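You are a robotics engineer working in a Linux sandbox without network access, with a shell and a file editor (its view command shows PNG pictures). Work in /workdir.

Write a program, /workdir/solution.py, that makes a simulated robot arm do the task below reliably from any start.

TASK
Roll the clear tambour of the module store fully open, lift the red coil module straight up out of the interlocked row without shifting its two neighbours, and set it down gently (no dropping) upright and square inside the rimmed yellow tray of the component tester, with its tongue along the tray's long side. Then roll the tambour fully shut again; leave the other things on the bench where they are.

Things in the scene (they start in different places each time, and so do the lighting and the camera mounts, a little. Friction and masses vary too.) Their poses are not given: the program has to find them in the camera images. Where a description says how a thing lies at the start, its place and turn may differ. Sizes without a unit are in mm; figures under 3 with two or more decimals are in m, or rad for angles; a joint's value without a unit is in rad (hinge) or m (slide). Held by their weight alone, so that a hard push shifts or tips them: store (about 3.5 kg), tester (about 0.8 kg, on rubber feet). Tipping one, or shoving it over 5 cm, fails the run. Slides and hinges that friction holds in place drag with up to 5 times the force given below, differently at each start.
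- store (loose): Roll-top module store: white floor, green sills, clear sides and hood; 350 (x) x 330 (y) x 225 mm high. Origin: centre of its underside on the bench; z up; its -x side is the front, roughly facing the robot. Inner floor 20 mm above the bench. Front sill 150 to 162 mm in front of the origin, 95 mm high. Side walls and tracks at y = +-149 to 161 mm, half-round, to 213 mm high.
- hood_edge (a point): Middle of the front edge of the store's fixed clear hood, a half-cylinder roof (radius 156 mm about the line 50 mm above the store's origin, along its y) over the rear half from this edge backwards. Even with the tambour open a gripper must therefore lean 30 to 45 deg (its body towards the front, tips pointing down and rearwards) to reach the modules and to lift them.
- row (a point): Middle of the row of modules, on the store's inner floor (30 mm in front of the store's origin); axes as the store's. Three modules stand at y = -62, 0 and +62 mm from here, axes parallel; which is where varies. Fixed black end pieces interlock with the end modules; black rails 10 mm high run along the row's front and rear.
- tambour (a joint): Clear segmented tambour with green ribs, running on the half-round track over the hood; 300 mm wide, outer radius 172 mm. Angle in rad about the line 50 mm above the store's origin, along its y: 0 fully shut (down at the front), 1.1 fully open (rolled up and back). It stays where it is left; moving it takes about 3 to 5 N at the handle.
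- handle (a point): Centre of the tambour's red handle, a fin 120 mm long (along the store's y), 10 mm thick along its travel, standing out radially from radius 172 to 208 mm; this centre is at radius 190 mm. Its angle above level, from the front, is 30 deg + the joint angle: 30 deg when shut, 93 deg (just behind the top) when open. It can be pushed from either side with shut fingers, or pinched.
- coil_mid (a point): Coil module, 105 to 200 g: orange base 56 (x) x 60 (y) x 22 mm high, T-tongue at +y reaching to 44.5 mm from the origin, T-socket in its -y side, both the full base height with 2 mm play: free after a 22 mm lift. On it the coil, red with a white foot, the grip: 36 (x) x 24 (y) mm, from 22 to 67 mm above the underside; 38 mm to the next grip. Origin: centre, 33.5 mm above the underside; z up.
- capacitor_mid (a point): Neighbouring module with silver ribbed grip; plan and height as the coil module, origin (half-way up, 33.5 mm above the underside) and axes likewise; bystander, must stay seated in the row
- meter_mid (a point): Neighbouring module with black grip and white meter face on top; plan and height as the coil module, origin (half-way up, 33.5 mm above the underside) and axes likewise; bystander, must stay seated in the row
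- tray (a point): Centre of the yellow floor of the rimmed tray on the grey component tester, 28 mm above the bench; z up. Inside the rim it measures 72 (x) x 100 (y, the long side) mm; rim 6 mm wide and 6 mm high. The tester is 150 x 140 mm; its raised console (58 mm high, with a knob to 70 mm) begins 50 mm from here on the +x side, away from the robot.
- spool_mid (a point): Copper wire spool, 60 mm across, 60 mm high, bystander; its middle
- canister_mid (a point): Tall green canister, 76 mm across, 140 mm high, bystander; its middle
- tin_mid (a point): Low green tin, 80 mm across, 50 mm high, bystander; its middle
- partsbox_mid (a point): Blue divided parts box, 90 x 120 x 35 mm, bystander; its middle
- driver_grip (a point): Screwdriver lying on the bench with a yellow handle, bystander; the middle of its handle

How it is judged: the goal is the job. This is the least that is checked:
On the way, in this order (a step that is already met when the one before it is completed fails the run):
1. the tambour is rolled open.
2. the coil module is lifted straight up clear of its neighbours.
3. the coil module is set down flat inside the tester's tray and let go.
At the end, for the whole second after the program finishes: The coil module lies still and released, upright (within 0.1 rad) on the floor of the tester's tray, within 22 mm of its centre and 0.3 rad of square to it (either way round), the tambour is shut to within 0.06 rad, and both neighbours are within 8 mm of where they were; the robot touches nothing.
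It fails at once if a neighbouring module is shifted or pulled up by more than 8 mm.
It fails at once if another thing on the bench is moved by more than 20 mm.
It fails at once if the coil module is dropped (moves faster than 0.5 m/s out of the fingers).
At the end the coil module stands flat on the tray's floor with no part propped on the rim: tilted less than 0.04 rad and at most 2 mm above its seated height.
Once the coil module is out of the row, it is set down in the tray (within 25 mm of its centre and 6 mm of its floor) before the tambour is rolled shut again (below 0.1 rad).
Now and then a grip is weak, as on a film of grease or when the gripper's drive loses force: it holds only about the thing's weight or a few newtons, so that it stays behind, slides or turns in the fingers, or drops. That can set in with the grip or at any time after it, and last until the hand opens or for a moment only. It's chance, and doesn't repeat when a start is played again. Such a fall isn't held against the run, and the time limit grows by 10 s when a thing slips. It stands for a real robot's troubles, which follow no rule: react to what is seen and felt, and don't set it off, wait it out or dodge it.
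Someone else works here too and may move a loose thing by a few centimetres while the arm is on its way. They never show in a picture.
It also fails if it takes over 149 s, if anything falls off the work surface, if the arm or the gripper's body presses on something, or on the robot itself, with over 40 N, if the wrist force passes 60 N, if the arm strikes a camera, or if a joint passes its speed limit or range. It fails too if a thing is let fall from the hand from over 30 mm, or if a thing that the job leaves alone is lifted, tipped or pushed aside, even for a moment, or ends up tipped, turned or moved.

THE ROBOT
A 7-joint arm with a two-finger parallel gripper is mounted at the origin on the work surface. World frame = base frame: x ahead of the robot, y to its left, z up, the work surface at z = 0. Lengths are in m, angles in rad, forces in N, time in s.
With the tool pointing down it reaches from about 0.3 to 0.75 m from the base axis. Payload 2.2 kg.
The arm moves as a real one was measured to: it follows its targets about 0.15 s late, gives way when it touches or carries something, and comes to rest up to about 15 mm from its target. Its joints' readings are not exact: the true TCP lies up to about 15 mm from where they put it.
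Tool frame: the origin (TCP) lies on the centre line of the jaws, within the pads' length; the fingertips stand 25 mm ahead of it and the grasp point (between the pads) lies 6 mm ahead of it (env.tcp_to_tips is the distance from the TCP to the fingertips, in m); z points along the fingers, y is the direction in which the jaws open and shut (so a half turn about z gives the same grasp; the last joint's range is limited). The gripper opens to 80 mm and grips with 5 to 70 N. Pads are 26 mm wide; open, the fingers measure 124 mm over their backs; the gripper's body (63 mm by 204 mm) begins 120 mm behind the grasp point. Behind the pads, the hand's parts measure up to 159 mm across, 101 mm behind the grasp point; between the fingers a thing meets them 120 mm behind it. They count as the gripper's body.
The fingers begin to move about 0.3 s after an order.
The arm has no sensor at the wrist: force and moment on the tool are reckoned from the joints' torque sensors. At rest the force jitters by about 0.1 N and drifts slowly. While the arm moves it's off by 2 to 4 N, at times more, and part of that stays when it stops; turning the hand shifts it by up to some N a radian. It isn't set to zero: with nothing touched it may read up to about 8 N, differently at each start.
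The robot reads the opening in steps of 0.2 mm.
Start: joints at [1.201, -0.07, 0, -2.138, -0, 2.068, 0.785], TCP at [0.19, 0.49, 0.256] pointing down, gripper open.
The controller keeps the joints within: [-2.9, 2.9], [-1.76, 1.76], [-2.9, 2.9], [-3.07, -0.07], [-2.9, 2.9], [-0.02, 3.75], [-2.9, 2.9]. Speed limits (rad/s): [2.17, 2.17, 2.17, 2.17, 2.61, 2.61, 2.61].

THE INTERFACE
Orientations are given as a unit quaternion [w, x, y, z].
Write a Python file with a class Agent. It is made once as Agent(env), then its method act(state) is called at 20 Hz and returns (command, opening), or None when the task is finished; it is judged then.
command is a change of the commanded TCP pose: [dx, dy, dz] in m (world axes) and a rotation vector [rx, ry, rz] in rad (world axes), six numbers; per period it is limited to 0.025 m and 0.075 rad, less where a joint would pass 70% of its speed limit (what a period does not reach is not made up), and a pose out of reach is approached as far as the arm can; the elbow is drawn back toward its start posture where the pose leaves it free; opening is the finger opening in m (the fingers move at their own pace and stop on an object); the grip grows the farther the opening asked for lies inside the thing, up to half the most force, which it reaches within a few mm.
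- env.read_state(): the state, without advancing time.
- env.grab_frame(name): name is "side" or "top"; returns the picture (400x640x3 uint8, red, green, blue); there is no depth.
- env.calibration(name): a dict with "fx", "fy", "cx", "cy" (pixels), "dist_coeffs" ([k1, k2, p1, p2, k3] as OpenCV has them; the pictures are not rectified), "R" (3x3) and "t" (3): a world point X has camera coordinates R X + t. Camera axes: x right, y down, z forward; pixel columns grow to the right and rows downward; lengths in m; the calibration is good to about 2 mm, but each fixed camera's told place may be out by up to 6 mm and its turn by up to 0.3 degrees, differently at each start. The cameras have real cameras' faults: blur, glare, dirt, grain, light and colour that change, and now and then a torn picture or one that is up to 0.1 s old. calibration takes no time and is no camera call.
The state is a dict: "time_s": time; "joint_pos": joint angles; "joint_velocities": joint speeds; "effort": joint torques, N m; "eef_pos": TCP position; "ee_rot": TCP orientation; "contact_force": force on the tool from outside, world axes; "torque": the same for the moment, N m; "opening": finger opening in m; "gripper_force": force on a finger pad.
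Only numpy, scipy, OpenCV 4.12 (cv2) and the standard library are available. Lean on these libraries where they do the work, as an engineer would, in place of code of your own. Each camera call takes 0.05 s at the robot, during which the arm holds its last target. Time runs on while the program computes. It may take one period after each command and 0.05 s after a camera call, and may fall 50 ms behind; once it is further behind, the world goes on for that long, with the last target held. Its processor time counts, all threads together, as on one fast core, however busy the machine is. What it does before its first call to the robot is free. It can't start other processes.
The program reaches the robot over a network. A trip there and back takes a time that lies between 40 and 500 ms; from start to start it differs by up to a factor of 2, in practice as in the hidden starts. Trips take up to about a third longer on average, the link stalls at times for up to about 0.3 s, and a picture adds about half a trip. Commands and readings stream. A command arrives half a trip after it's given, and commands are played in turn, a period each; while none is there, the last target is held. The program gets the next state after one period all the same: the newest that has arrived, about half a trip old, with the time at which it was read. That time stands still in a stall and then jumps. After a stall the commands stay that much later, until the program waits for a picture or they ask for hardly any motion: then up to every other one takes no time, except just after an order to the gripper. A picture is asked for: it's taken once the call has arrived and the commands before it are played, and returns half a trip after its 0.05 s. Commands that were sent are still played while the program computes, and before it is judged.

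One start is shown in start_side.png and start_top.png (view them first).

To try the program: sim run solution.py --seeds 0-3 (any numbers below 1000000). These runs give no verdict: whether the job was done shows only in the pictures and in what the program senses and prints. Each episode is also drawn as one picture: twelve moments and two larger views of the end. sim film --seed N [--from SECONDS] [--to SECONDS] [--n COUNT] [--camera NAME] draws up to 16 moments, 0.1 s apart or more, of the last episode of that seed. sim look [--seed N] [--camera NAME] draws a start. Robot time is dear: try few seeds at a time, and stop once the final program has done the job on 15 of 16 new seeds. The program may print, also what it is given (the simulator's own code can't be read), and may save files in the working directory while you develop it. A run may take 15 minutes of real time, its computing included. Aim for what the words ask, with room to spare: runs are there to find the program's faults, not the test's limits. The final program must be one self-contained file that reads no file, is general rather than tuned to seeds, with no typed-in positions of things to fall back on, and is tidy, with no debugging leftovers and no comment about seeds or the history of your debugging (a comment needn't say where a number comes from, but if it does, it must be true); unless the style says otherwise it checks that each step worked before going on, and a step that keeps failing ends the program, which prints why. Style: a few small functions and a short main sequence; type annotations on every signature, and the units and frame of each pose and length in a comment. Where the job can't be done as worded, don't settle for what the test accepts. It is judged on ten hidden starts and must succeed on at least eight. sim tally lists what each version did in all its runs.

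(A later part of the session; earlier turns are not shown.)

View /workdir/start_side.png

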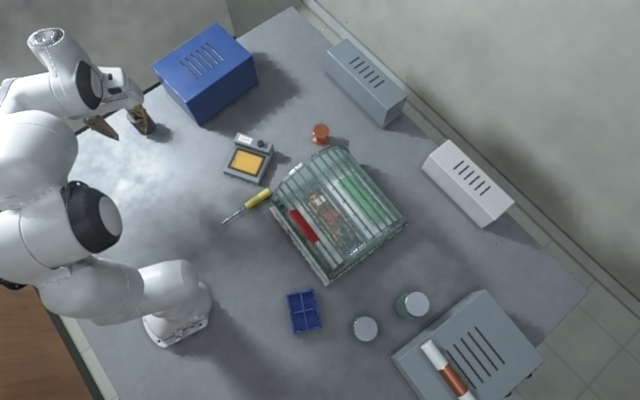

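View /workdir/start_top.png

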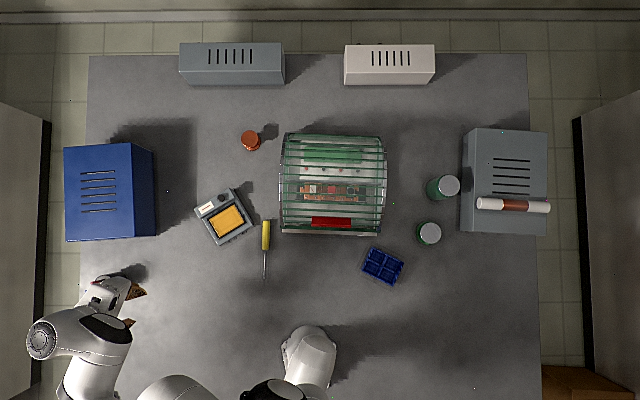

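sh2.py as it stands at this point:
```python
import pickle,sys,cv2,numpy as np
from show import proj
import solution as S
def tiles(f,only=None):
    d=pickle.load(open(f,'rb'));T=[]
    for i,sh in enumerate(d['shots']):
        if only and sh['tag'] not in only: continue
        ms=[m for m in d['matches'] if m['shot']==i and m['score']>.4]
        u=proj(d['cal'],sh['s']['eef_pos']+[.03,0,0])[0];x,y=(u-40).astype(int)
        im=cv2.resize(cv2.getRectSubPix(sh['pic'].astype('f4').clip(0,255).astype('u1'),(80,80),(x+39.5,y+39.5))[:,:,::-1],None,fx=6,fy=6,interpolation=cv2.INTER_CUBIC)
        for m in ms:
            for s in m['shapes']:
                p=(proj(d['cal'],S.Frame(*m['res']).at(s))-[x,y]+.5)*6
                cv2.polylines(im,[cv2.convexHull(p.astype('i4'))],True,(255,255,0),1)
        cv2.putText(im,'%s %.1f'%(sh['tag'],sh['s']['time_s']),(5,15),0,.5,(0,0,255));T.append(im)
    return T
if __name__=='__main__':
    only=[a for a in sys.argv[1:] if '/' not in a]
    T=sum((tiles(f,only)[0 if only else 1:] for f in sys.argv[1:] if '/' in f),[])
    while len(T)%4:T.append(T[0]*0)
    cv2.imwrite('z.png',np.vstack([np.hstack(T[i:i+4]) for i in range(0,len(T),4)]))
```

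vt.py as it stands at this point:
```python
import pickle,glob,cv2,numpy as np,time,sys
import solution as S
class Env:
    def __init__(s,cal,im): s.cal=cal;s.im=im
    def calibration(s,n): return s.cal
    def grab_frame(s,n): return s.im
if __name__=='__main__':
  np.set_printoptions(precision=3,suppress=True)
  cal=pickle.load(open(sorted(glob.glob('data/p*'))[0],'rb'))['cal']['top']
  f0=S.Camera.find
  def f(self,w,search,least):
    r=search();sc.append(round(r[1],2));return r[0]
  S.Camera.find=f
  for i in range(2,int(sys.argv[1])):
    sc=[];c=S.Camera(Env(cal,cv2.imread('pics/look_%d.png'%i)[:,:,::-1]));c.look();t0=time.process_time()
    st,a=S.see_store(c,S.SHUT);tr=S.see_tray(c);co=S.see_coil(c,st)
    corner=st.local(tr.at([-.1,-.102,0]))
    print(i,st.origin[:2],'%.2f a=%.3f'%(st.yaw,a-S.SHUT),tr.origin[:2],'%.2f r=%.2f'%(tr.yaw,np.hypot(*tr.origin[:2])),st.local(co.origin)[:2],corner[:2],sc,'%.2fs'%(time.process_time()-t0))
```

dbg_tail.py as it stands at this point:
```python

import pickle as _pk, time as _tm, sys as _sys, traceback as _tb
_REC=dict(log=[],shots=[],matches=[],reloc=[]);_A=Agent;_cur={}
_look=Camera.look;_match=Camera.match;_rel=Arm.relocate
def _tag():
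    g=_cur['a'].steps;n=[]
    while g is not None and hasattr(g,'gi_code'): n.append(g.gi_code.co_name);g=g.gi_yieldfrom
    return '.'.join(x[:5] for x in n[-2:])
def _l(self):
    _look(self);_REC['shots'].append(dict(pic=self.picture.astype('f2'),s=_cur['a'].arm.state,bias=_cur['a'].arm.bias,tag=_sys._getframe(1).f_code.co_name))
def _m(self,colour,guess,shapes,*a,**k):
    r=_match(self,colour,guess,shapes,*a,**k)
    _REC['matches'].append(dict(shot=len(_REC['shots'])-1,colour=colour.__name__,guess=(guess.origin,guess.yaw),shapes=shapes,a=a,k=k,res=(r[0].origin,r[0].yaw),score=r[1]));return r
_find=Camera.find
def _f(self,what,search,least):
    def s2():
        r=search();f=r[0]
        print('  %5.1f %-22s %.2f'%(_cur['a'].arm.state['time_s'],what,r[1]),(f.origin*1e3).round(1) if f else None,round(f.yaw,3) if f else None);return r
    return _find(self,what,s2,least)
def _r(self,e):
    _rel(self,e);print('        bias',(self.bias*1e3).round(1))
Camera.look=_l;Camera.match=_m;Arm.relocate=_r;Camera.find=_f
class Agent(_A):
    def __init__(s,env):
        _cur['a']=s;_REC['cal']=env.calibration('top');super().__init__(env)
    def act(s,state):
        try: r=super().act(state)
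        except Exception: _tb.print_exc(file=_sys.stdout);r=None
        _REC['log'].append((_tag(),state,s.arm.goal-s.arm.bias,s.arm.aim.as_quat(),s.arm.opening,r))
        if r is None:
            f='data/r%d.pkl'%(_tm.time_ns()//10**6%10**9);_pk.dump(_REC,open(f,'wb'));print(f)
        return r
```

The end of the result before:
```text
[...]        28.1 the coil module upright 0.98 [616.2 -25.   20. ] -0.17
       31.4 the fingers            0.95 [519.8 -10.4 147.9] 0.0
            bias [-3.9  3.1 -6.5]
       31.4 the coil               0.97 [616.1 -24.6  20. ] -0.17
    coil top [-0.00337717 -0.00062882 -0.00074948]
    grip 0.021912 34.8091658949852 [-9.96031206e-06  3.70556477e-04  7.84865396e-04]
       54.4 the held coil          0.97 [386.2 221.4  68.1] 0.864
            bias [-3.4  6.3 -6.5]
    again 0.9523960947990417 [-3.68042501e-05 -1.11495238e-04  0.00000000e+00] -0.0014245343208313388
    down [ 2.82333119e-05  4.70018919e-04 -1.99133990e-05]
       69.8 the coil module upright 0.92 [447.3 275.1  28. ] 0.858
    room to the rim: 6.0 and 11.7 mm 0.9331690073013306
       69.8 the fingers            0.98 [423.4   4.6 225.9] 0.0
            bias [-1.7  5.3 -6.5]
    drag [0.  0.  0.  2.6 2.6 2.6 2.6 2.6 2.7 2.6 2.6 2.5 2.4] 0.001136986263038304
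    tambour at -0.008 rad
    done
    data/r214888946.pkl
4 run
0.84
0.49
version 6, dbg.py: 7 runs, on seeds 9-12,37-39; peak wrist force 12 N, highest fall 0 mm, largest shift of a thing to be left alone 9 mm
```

```bash
cd /workdir; sed -i "s/        if r is None:/        if state['time_s']>float(_STOP): r=None\n        if r is None:/; s/^_REC=/_STOP=147;_REC=/" dbg_tail.py; cat solution.py dbg_tail.py | sed 's/_STOP=147/_STOP=80/' > dbg.py; sim run dbg.py --seeds 9 | grep -e coil -e room -e data -e fingers; F=$(ls -t data/r* | head -1); python3 sh2.py data/r214895772.pkl $F; python3 - <<E
from vt import *
d=pickle.load(open('$F','rb'));T=[]
c=S.Camera(Env(d['cal'],None))
for i,F,ks in [(j,S.Frame(np.array([.59,.26,.05]),.75),(S.red,S.rust,S.yellow)) for j in (4,6)]:
    c.picture=d['shots'][i]['pic'].astype('f4');h=np.array([70,50])
    T.append(np.hstack([np.dstack([c.plan(lambda r,g,b:(b,g,r)[i],F,h) for i in range(3)])]+[np.dstack([c.plan(k,F,h)*g]*3) for k,g in zip(ks,(400,1000,1000))]))
d=pickle.load(open('data/r214895772.pkl','rb'));c=S.Camera(Env(d['cal'],None))
for i in (1,2):
    c.picture=d['shots'][i]['pic'].astype('f4');F=S.Frame(d['shots'][i]['s']['eef_pos'],0)
    T.append(np.hstack([np.dstack([c.plan(lambda r,g,b:(b,g,r)[i],F,h) for i in range(3)])]+[np.dstack([c.plan(k,F,h)*g]*3) for k,g in zip((S.red,S.amber,S.orange),(400,1000,600))]))
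cv2.imwrite('z2.png',cv2.resize(np.vstack(T).clip(0,255).astype('u1'),None,fx=3,fy=3))
E
```

View /workdir/z.png

View /workdir/z2.png

```text
       11.3 the fingers            0.89 [ 481.9 -110.8  231.6] 0.0
       11.3 the fingers            0.89 [ 481.8 -110.9  231.6] 0.0
       27.2 the coil module upright 0.88 [ 674.4 -109.9   20. ] 0.055
       30.4 the fingers            0.90 [ 579.  -116.5  148.2] 0.0
       30.4 the coil               0.81 [ 673.8 -109.8   20. ] 0.055
    coil top [-0.00127207 -0.00022593 -0.00020952]
       53.2 the held coil          0.87 [563.1 234.6  67.9] 0.738
       55.2 the held coil          0.89 [532.7 227.9  67.2] 0.767
       70.2 the coil module upright 0.63 [598.1 275.9  28. ] 1.355
       70.2 the coil module upright 0.78 [603.5 277.6  28. ] 0.835
    room to the rim: 4.0 and 10.2 mm 0.9311036467552185
       70.2 the fingers            0.92 [ 478.9 -118.3  225.2] 0.0
    data/r214991128.pkl
```

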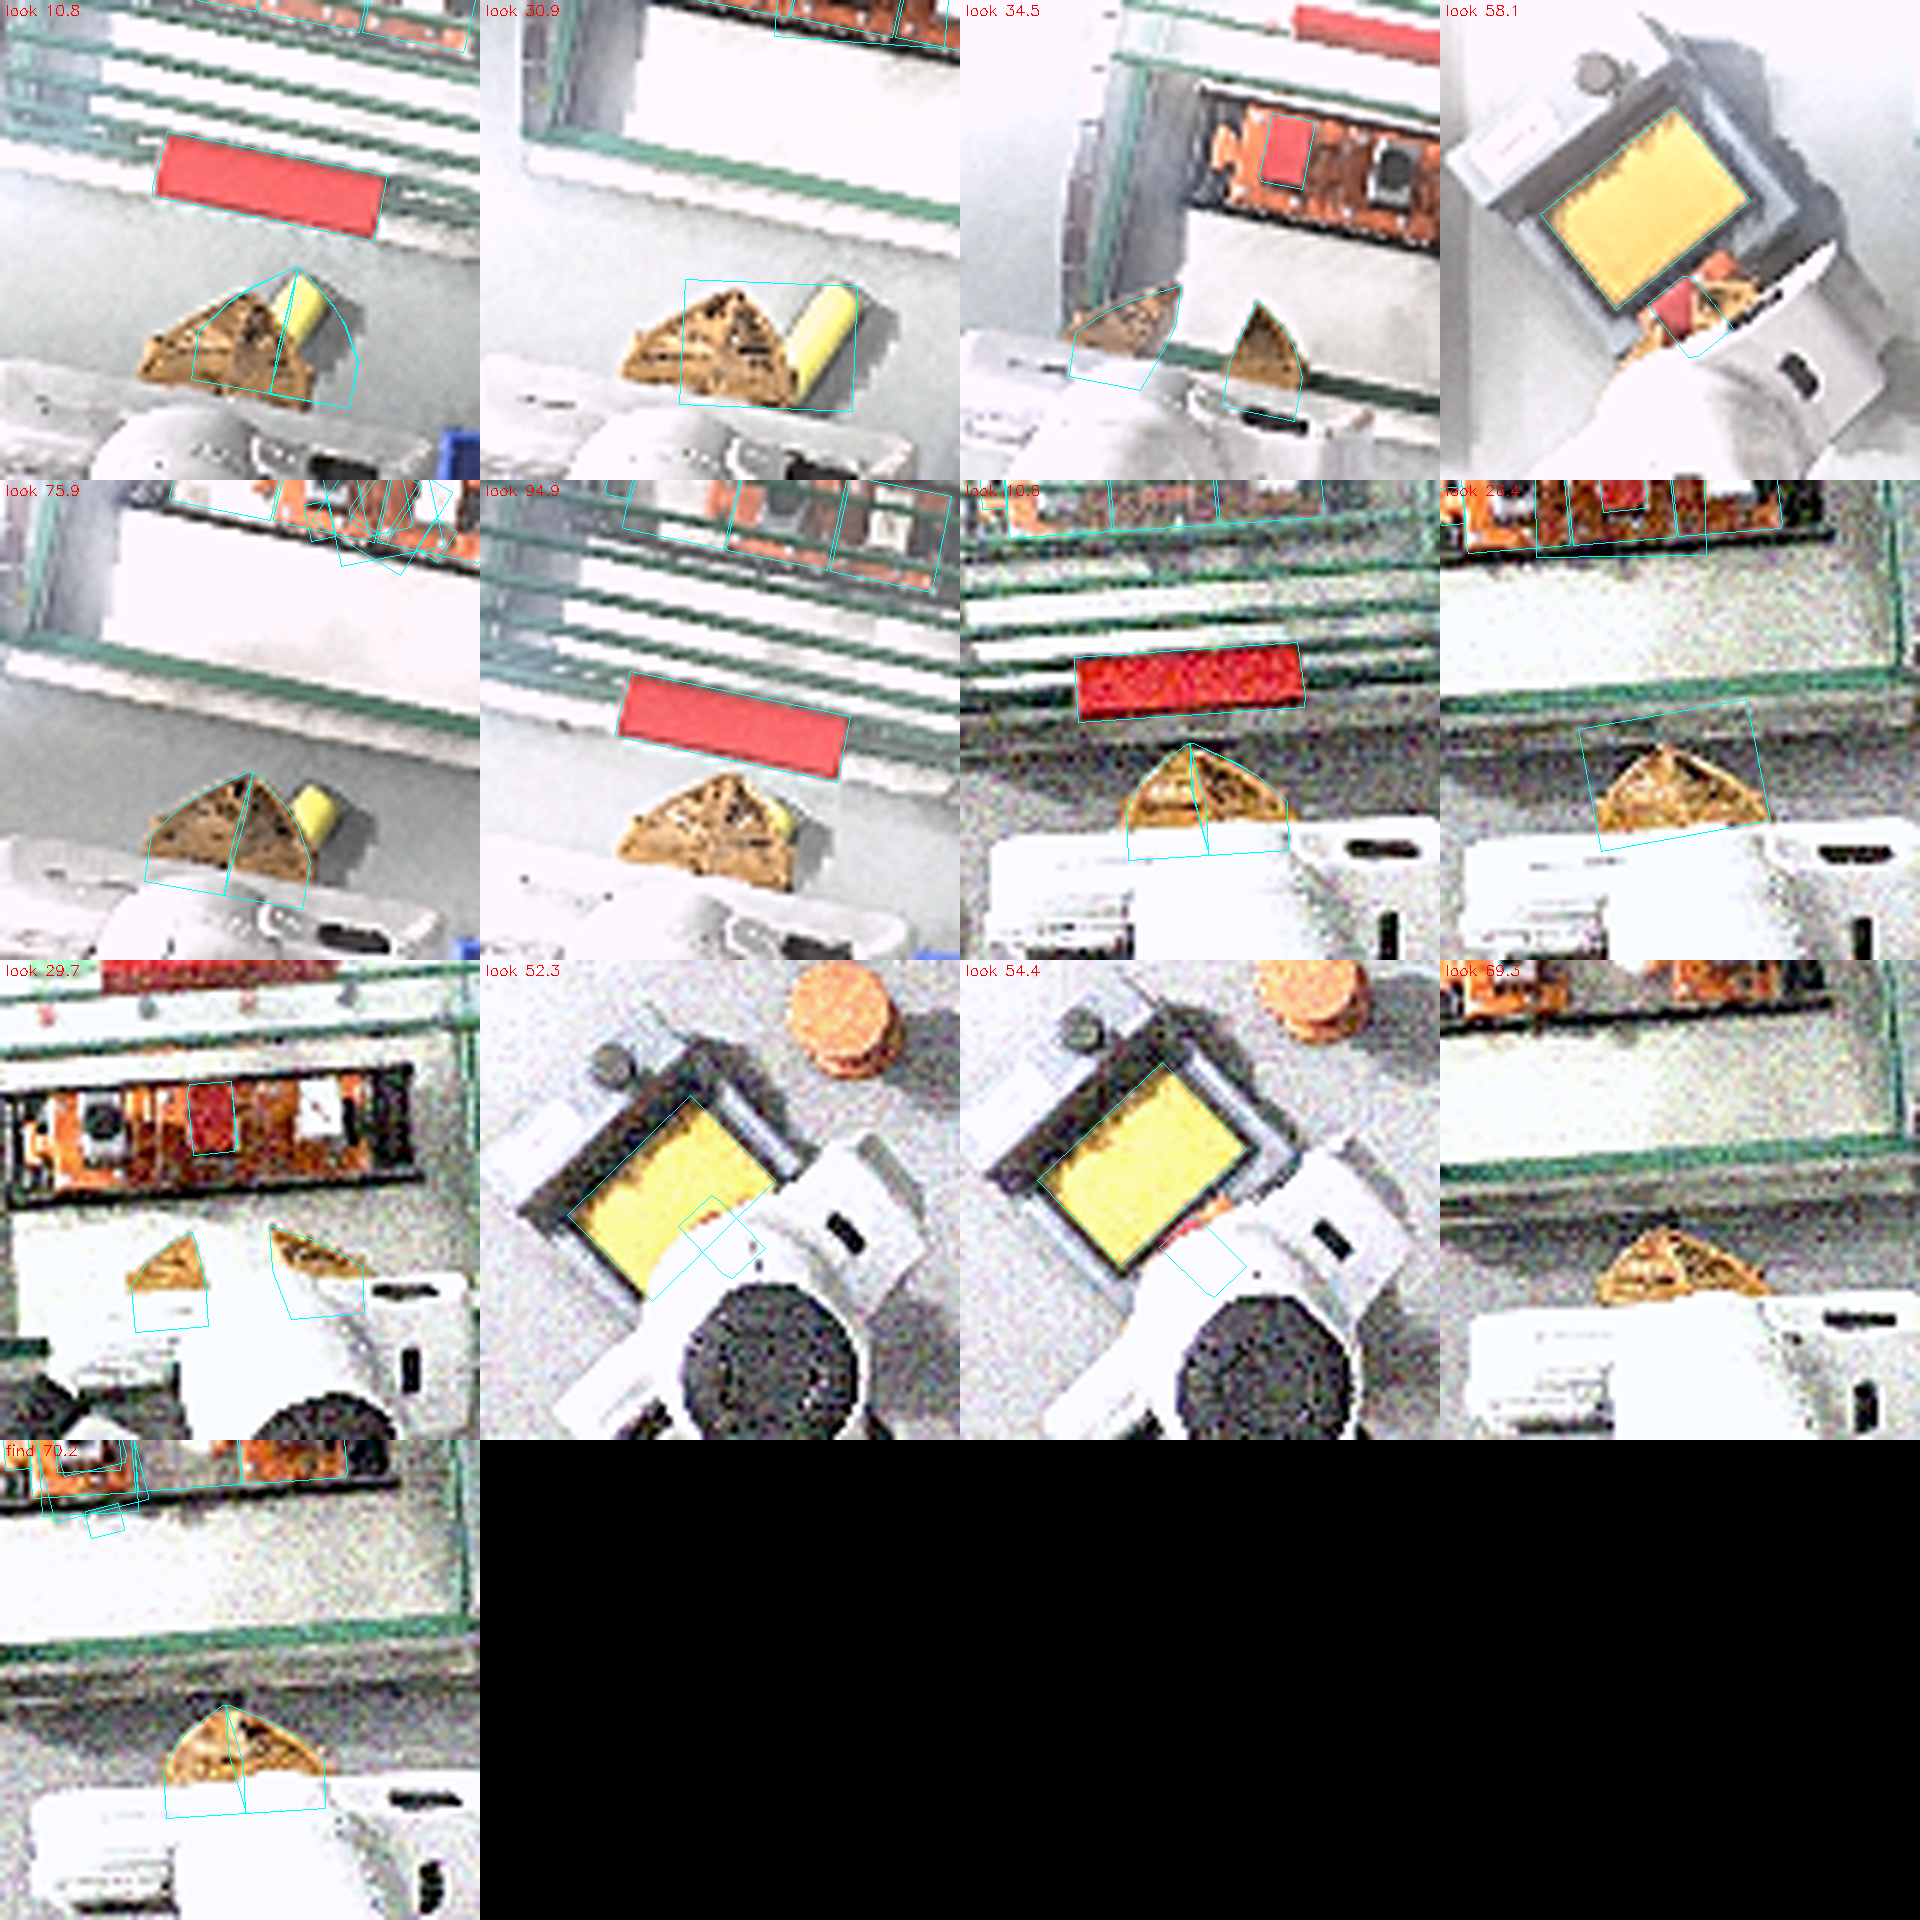

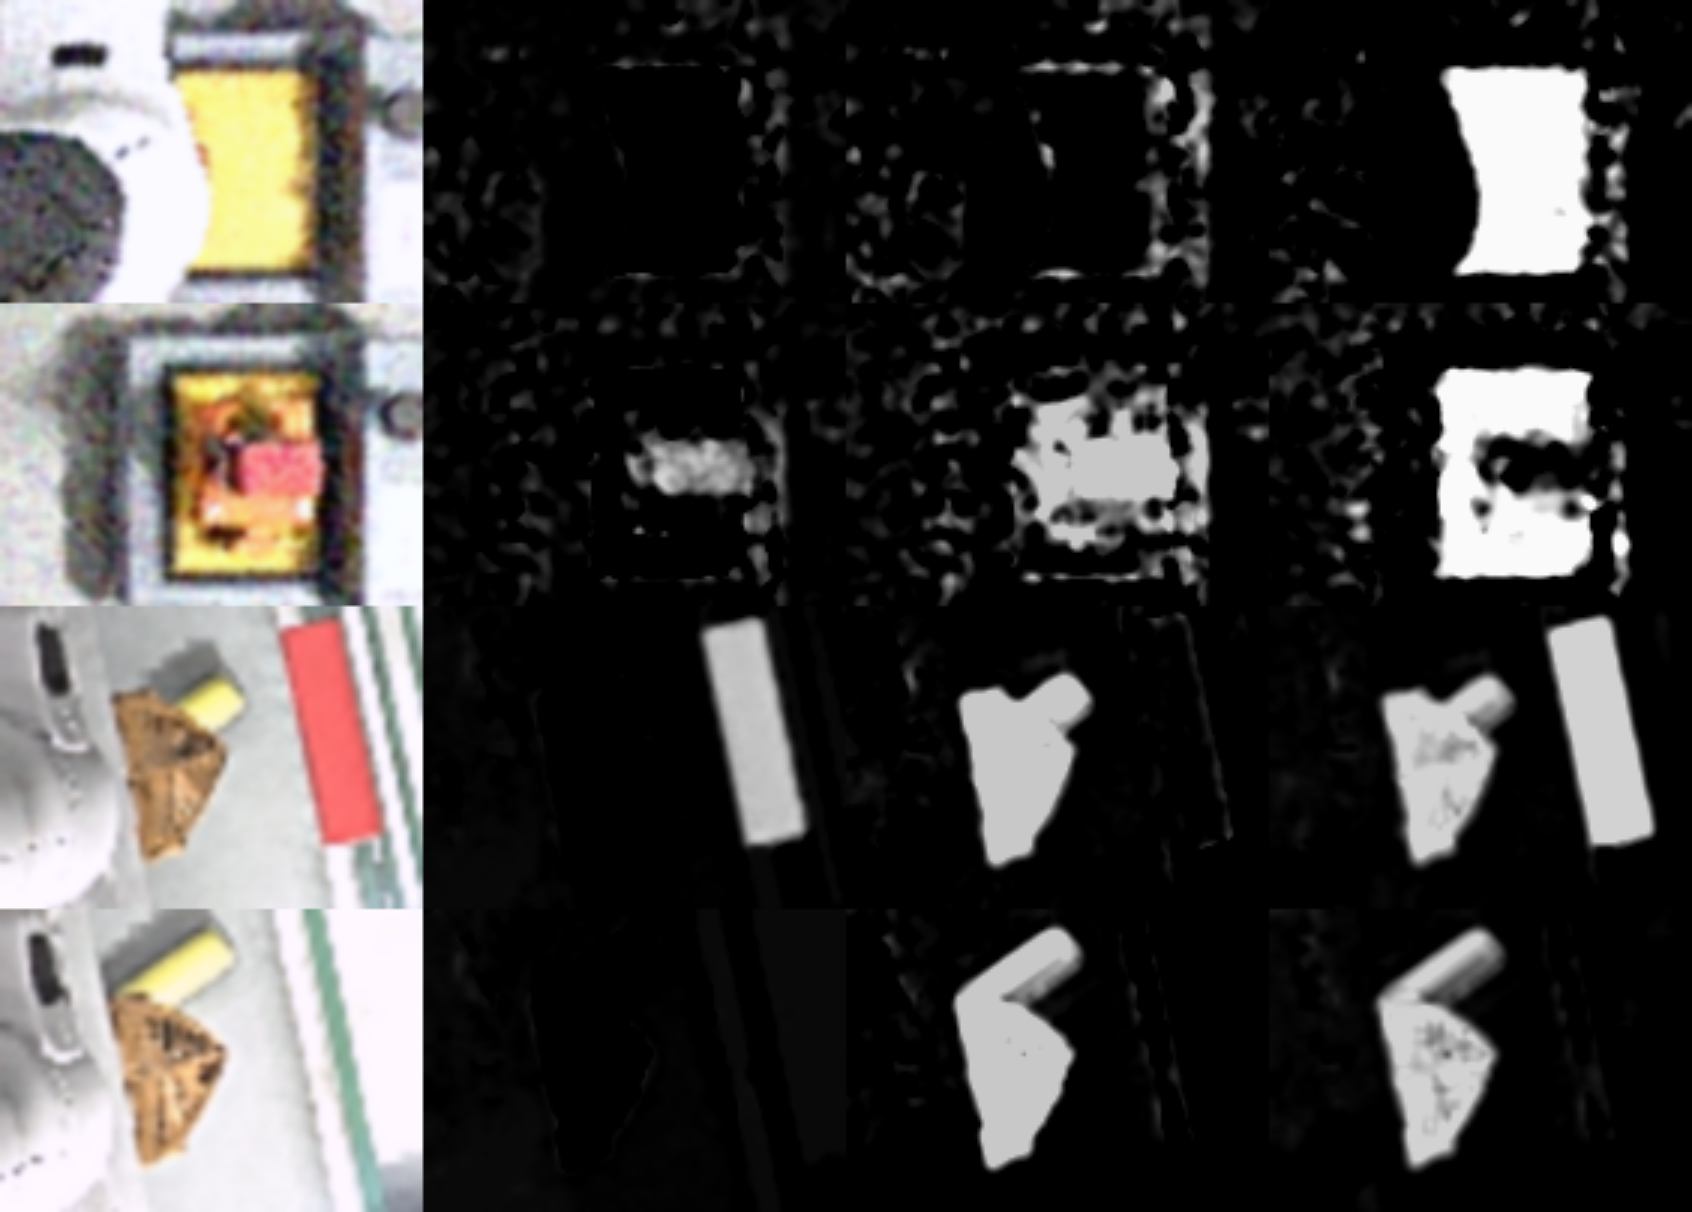

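```bash
cd /workdir; grep -e "^seed [0-9]*:" -e "row of mod" -e "s handle" all.txt | awk '/^seed/{printf "\n%s %s ",$1,$2;next} /row of/{$1="";$2="";$3="";$4="";$5="";$6="";printf "%s",$0}' | tr -s ' '; echo; cat > t8.py <<'E'
from vt import *
np.set_printoptions(precision=1,suppress=True,linewidth=200)
def A(k,cap,c0,m=2):
    def f(r,g,b): return np.minimum(np.minimum(m*(r-g-k*(g-b)),2*(g-b))/(r+c0),cap)
    return f
for f in sorted(glob.glob('data/r*')):
    d=pickle.load(open(f,'rb'));c=S.Camera(Env(d['cal'],None));seen=set();print(f)
    for m in d['matches']:
        if m['colour'] in('orange','amber') and m['a']==(.025,) and m['shot'] not in seen:
            seen.add(m['shot']);sh=d['shots'][m['shot']];c.picture=sh['pic'].astype('f4');G=S.Frame(*m['guess'])
            r=[c.match(k,G,m['shapes'],*m['a'],**m['k']) for k in(S.amber,A(0,.2,40),A(.25,.15,40,3),A(.25,.1,80,3))]
            print('   ',*['%.2f %s'%(x[1],(x[0].origin-G.origin+sh['bias'])[:2]*1e3) for x in r],sep='\t')
    L=d['log'];i=[j for j,l in enumerate(L) if l[0]=='set_d.creep']
    if i:
        b=d['shots'][-1]['bias'][2];print('    heights',np.array([(L[j][1]['eef_pos'][2]+b-.1)*1e3 for j in range(i[-1],i[-1]+24,3)]),np.array([L[j][1]['contact_force'][2]-L[i[0]][1]['contact_force'][2] for j in range(i[-1],i[-1]+24,3)]))
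E
python3 t8.py
```

```text

seed 39: [ 668.6 -161.9 20. ] -0.11 [ 668.6 -162. 20. ] -0.11 [ 668.6 -162. 20. ] -0.11 [ 669.9 -159.6 20. ] -0.112
seed 40: [ 582.6 -123.4 20. ] -0.199 [ 582.5 -123.4 20. ] -0.199 [ 582.5 -123.4 20. ] -0.199 [ 583.3 -123.1 20. ] -0.201 [ 583.8 -121. 20. ] -0.2 [ 583.9 -122.9 20. ] -0.2
seed 41: [655.4 28.4 20. ] 0.049 [655.6 27.5 20. ] 0.063 [655.6 27.5 20. ] 0.063 [655.8 27.5 20. ] 0.054 [655.5 27.4 20. ] 0.055 [655.7 27.5 20. ] 0.059
seed 42: [658.2 -83.3 20. ] 0.009 [658.4 -82.9 20. ] 0.011 [658.4 -82.9 20. ] 0.011 [652.2 -84. 20. ] 0.025 [651.9 -83.7 20. ] 0.023 [651.2 -83.2 20. ] 0.018
seed 37: [ 525.4 -119.6 20. ] 0.026 [ 523.4 -120.2 20. ] 0.022 [ 523.4 -120.2 20. ] 0.022 [ 523.1 -118.8 20. ] 0.024 [ 523.5 -118.9 20. ] 0.027 [ 526.6 -117.9 20. ] 0.021
seed 38: [ 521.7 -199.2 20. ] -0.002 [ 521.7 -199.5 20. ] -0.004 [ 521.7 -199.5 20. ] -0.004 [ 519.2 -197. 20. ] -0.01 [ 519.4 -197.4 20. ] -0.004 [ 522.3 -196.3 20. ] -0.005
seed 39: [ 668.8 -162. 20. ] -0.11 [ 668.8 -162. 20. ] -0.11 [ 668.8 -162. 20. ] -0.11 [ 669.7 -159.2 20. ] -0.117 [ 669.8 -159.3 20. ] -0.113 [ 670.2 -159.6 20. ] -0.111
seed 9: [ 676.8 -109.4 20. ] 0.043 [ 677.9 -109.7 20. ] 0.041 [ 677.9 -109.7 20. ] 0.041 [ 672.3 -110.9 20. ] 0.043
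seed 10: [ 630.3 -119.6 20. ] -0.174 [ 630.3 -119.5 20. ] -0.174 [ 630.3 -119.5 20. ] -0.174 [ 631.4 -119.5 20. ] -0.168 [ 630.6 -122.4 20. ] -0.169 [ 630.5 -122.4 20. ] -0.178
seed 11: [581.8 -53. 20. ] -0.208 [582. -52.7 20. ] -0.207 [582. -52.7 20. ] -0.207 [582.4 -52. 20. ] -0.202 [582.1 -54.7 20. ] -0.213 [572.3 -52.8 20. ] -0.213
seed 12: [613.9 -24.1 20. ] -0.16 [614. -24.1 20. ] -0.161 [614. -24.1 20. ] -0.161 [615.7 -23.7 20. ] -0.17 [615.9 -23.7 20. ] -0.169 [616. -24. 20.] -0.161
data/r213821231.pkl
   	0.89 [0.7 2.6]	0.89 [0.7 2.6]	0.93 [0.8 2.9]	0.93 [0.9 3. ]
   	0.92 [1.1 2.2]	0.92 [1.6 2.2]	0.94 [1.7 2.4]	0.94 [1.8 2.7]
   	0.95 [1.8 2.4]	0.95 [1.9 2.4]	0.96 [2.2 2.5]	0.95 [2.5 2.6]
   	0.69 [-3.   1.9]	0.69 [-3.3  1.9]	0.67 [-2.3  2. ]	0.66 [-1.9  1.8]
   	0.94 [2.7 3.2]	0.94 [2.4 3.2]	0.93 [2.6 3.1]	0.91 [2.8 3.1]
   	0.95 [1.9 2.5]	0.95 [1.8 2.6]	0.96 [2.  2.7]	0.95 [2.4 2.8]
data/r213822328.pkl
   	0.97 [-5.1 10.3]	0.97 [-5.3 10.3]	0.96 [-4.8 10.3]	0.96 [-4.7 10.4]
   	0.96 [-4.3 10.9]	0.97 [-4.6 10.7]	0.96 [-4.2 10.7]	0.96 [-4.  10.8]
   	0.96 [-4.7 10.8]	0.97 [-4.8 10.7]	0.96 [-4.4 10.7]	0.96 [-4.3 10.8]
   	0.92 [-9.6 13.1]	0.91 [-10.2  12.9]	0.87 [-10.4  12.7]	0.85 [-10.3  12.7]
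   	0.96 [-4.8 10.8]	0.96 [-5.2 10.6]	0.95 [-5.1 10.4]	0.95 [-4.9 10.5]
   	0.95 [-4.3 10.7]	0.95 [-4.4 10.5]	0.93 [-4.1 10.6]	0.92 [-4.1 10.7]
data/r214396094.pkl
   	0.95 [-5.6  0.3]	0.96 [-5.7  0.6]	0.95 [-5.5  0.6]	0.95 [-5.1  1.3]
   	0.96 [-8.2 -2.8]	0.96 [-8.2 -2.8]	0.95 [-7.7 -2.8]	0.95 [-7.4 -2.7]
   	0.96 [-5.8  2.4]	0.97 [-6.   2.4]	0.96 [-5.8  2.4]	0.96 [-5.7  2.4]
    heights [-0.1 -0.2 -0.4 -0.5 -0.5 -0.5 -0.5 -0.5] [3.7 4.9 6.1 7.6 7.5 6.7 5.6 2.1]
data/r214475601.pkl
   	0.98 [-2.   8.5]	0.98 [-2.1  8.5]	0.98 [-1.6  8.5]	0.98 [-1.4  8.5]
   	0.98 [-5.7  7.7]	0.98 [-5.7  7.7]	0.98 [-5.3  8.1]	0.98 [-5.   8.2]
   	0.97 [-6.3  7.9]	0.97 [-6.3  7.9]	0.98 [-6.   7.9]	0.97 [-5.7  8. ]
   	0.98 [-1.6  9. ]	0.99 [-1.8  9.1]	0.98 [-1.1  9.4]	0.98 [-0.9  9.4]
    heights [-1.5 -1.5 -1.6 -1.7 -1.8 -1.7 -1.7 -1.7] [3.9 4.8 6.1 6.9 8.2 6.  4.8 4.3]
data/r214545081.pkl
   	0.98 [-0.8  2.3]	0.98 [-0.8  2.4]	0.98 [-0.5  2.7]	0.98 [-0.3  2.7]
   	0.95 [-1.   3.5]	0.95 [-1.2  3.3]	0.93 [-0.8  3.2]	0.92 [-0.6  3.2]
   	0.97 [-1.1  2.5]	0.98 [-1.   2.5]	0.97 [-0.5  2.5]	0.96 [-0.4  2.5]
    heights [ 0.3  0.2  0.1  0.   0.   0.1  0.1 -0.3] [3.7 4.5 6.  6.9 6.4 4.8 4.7 1.8]
data/r214674289.pkl
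   	0.84 [-2.8  5. ]	0.84 [-2.8  5. ]	0.84 [-2.8  5. ]	0.84 [-2.8  5. ]
data/r214707281.pkl
   	0.98 [-9.8  6.9]	0.98 [-9.9  6.8]	0.98 [-9.4  6.8]	0.98 [-9.1  6.9]
   	0.97 [-10.7   7.9]	0.97 [-11.3   7.9]	0.94 [-11.4   7.9]	0.94 [-11.2   7.9]
   	0.98 [-10.    7.3]	0.98 [-10.1   7.4]	0.98 [-9.5  7.5]	0.98 [-9.2  7.5]
    heights [1.5 1.4 1.2 1.1 1.1 1.3 1.3 0.9] [2.3 3.5 4.  4.6 4.1 2.4 2.5 0.8]
data/r214708327.pkl
   	0.96 [0.2 2.5]	0.97 [0.3 2.3]	0.96 [0.6 2.3]	0.96 [0.6 2.4]
   	0.96 [-2.3  1.2]	0.97 [-2.4  1.4]	0.96 [-1.8  1.6]	0.96 [-1.6  1.7]
   	0.98 [0.2 2.9]	0.98 [0.2 2.9]	0.97 [0.6 3. ]	0.97 [0.6 3.1]
    heights [ 3.1  1.9  0.6  0.  -0.1 -0.3 -0.2 -0.1] [3.1 2.9 3.2 4.2 5.1 5.9 3.7 3.6]
data/r214708345.pkl
   	0.96 [-11.3   0.9]	0.96 [-11.4   0.8]	0.96 [-10.9   0.9]	0.96 [-10.5   0.8]
   	0.93 [-13.4   1.5]	0.93 [-13.1   1.7]	0.94 [-12.8   1.6]	0.93 [-12.2   1.7]
   	0.99 [-11.5   1.1]	0.98 [-11.6   1. ]	0.98 [-11.   1.]	0.98 [-10.7   0.9]
    heights [2.1 1.9 1.8 1.6 1.6 1.6 1.7 1.7] [2.3 3.9 4.6 4.9 6.2 6.1 4.7 4.6]
data/r214818245.pkl
   	0.98 [1.1 6. ]	0.97 [0.8 5.9]	0.96 [1.1 5.9]	0.96 [1.4 6. ]
   	0.94 [0.2 4.7]	0.96 [0.2 4.6]	0.96 [0.9 4.7]	0.94 [1.3 4.7]
   	0.99 [0.7 6.3]	0.99 [0.6 6.1]	0.98 [1.1 6.1]	0.98 [1.4 6. ]
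    heights [1.4 0.9 0.8 0.7 0.3 0.4 0.4 0.4] [1.4 2.7 3.5 4.2 4.  2.4 2.2 0.5]
data/r214819679.pkl
   	0.97 [ 4.4 12.7]	0.97 [ 4.3 12.6]	0.97 [ 4.6 12.7]	0.97 [ 4.6 12.7]
   	0.97 [ 2.4 10.6]	0.97 [ 2.1 10.4]	0.94 [ 2.7 11. ]	0.91 [ 3.  11.1]
   	0.97 [ 2.9 12. ]	0.97 [ 2.9 12. ]	0.97 [ 3.5 12.3]	0.97 [ 3.6 12.3]
    heights [3.4 2.1 1.1 0.5 0.3 0.3 0.5 0.6] [2.9 2.2 2.  3.7 4.7 4.  3.  2.5]
data/r214822231.pkl
   	0.85 [-2.9  5.2]	0.85 [-2.9  5.2]	0.85 [-2.9  5.2]	0.85 [-2.8  5.2]
   	0.91 [-7.2  5.4]	0.91 [-7.2  5.4]	0.90 [-6.7  5.2]	0.89 [-6.4  5.7]
   	0.90 [-4.5  4.7]	0.90 [-4.5  4.7]	0.90 [-4.5  4.7]	0.90 [-4.5  4.7]
    heights [0.9 0.4 0.4 0.3 0.2 0.1 0.3 0.3] [1.  2.4 3.4 4.1 5.1 6.6 4.6 3.6]
data/r214888102.pkl
   	0.98 [-4.2  3.3]	0.98 [-4.2  3.4]	0.98 [-3.7  3.4]	0.98 [-3.4  3.4]
   	0.93 [-5.7  1.6]	0.94 [-5.2  1.8]	0.95 [-4.2  2. ]	0.94 [-3.8  2.1]
   	0.98 [-3.9  3.4]	0.98 [-4.3  3.6]	0.97 [-3.8  3.6]	0.97 [-3.6  3.6]
    heights [1.8 1.4 1.3 1.2 1.1 1.2 1.2 1.3] [1.6 2.6 3.4 4.2 4.1 3.4 3.2 3.3]
data/r214888946.pkl
   	0.97 [-1.2  4.7]	0.97 [-1.3  4.7]	0.96 [-1.   4.7]	0.96 [-1.   4.6]
   	0.95 [-3.9  3.1]	0.95 [-3.6  3.1]	0.93 [-3.   3.1]	0.90 [-2.7  3.2]
   	0.98 [-1.7  5.3]	0.98 [-1.8  5.2]	0.97 [-1.5  5.1]	0.97 [-1.4  5.1]
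    heights [ 0.  -0.1 -0.1 -0.2 -0.3 -0.2 -0.1 -0.1] [2.  3.  4.2 5.3 6.2 4.6 3.1 3.2]
data/r214895772.pkl
   	0.78 [ -0.1 -22. ]	0.96 [-10.9   0.7]	0.97 [-10.5   1.6]	0.97 [-10.1   1.6]
   	0.90 [-13.9  -1.7]	0.90 [-13.9  -1.6]	0.92 [-13.6  -1.6]	0.92 [-13.4  -1.6]
   	0.76 [-11.3   2.2]	0.95 [-11.   1.]	0.97 [-10.2   1.9]	0.97 [-9.7  1.9]
    heights [4.6 4.4 4.3 4.2 4.1 4.1 4.1 4.1] [ 6.6  7.9  8.6  9.5 10.5 11.5 11.  11. ]
data/r214991128.pkl
   	0.89 [4.5 6.8]	0.94 [4.4 5.8]	0.92 [4.4 5.5]	0.91 [4.4 5.8]
   	0.90 [1.3 6.3]	0.92 [1.4 6.2]	0.89 [1.7 6.1]	0.84 [1.8 6.1]
   	0.92 [3.6 8.4]	0.96 [4.1 8.3]	0.92 [4.5 8.4]	0.93 [4.6 8.4]
    heights [3.3 2.  1.2 1.1 1.  0.9 0.9 1.1] [2.9 3.2 2.8 3.7 4.3 4.8 4.  2.6]
```

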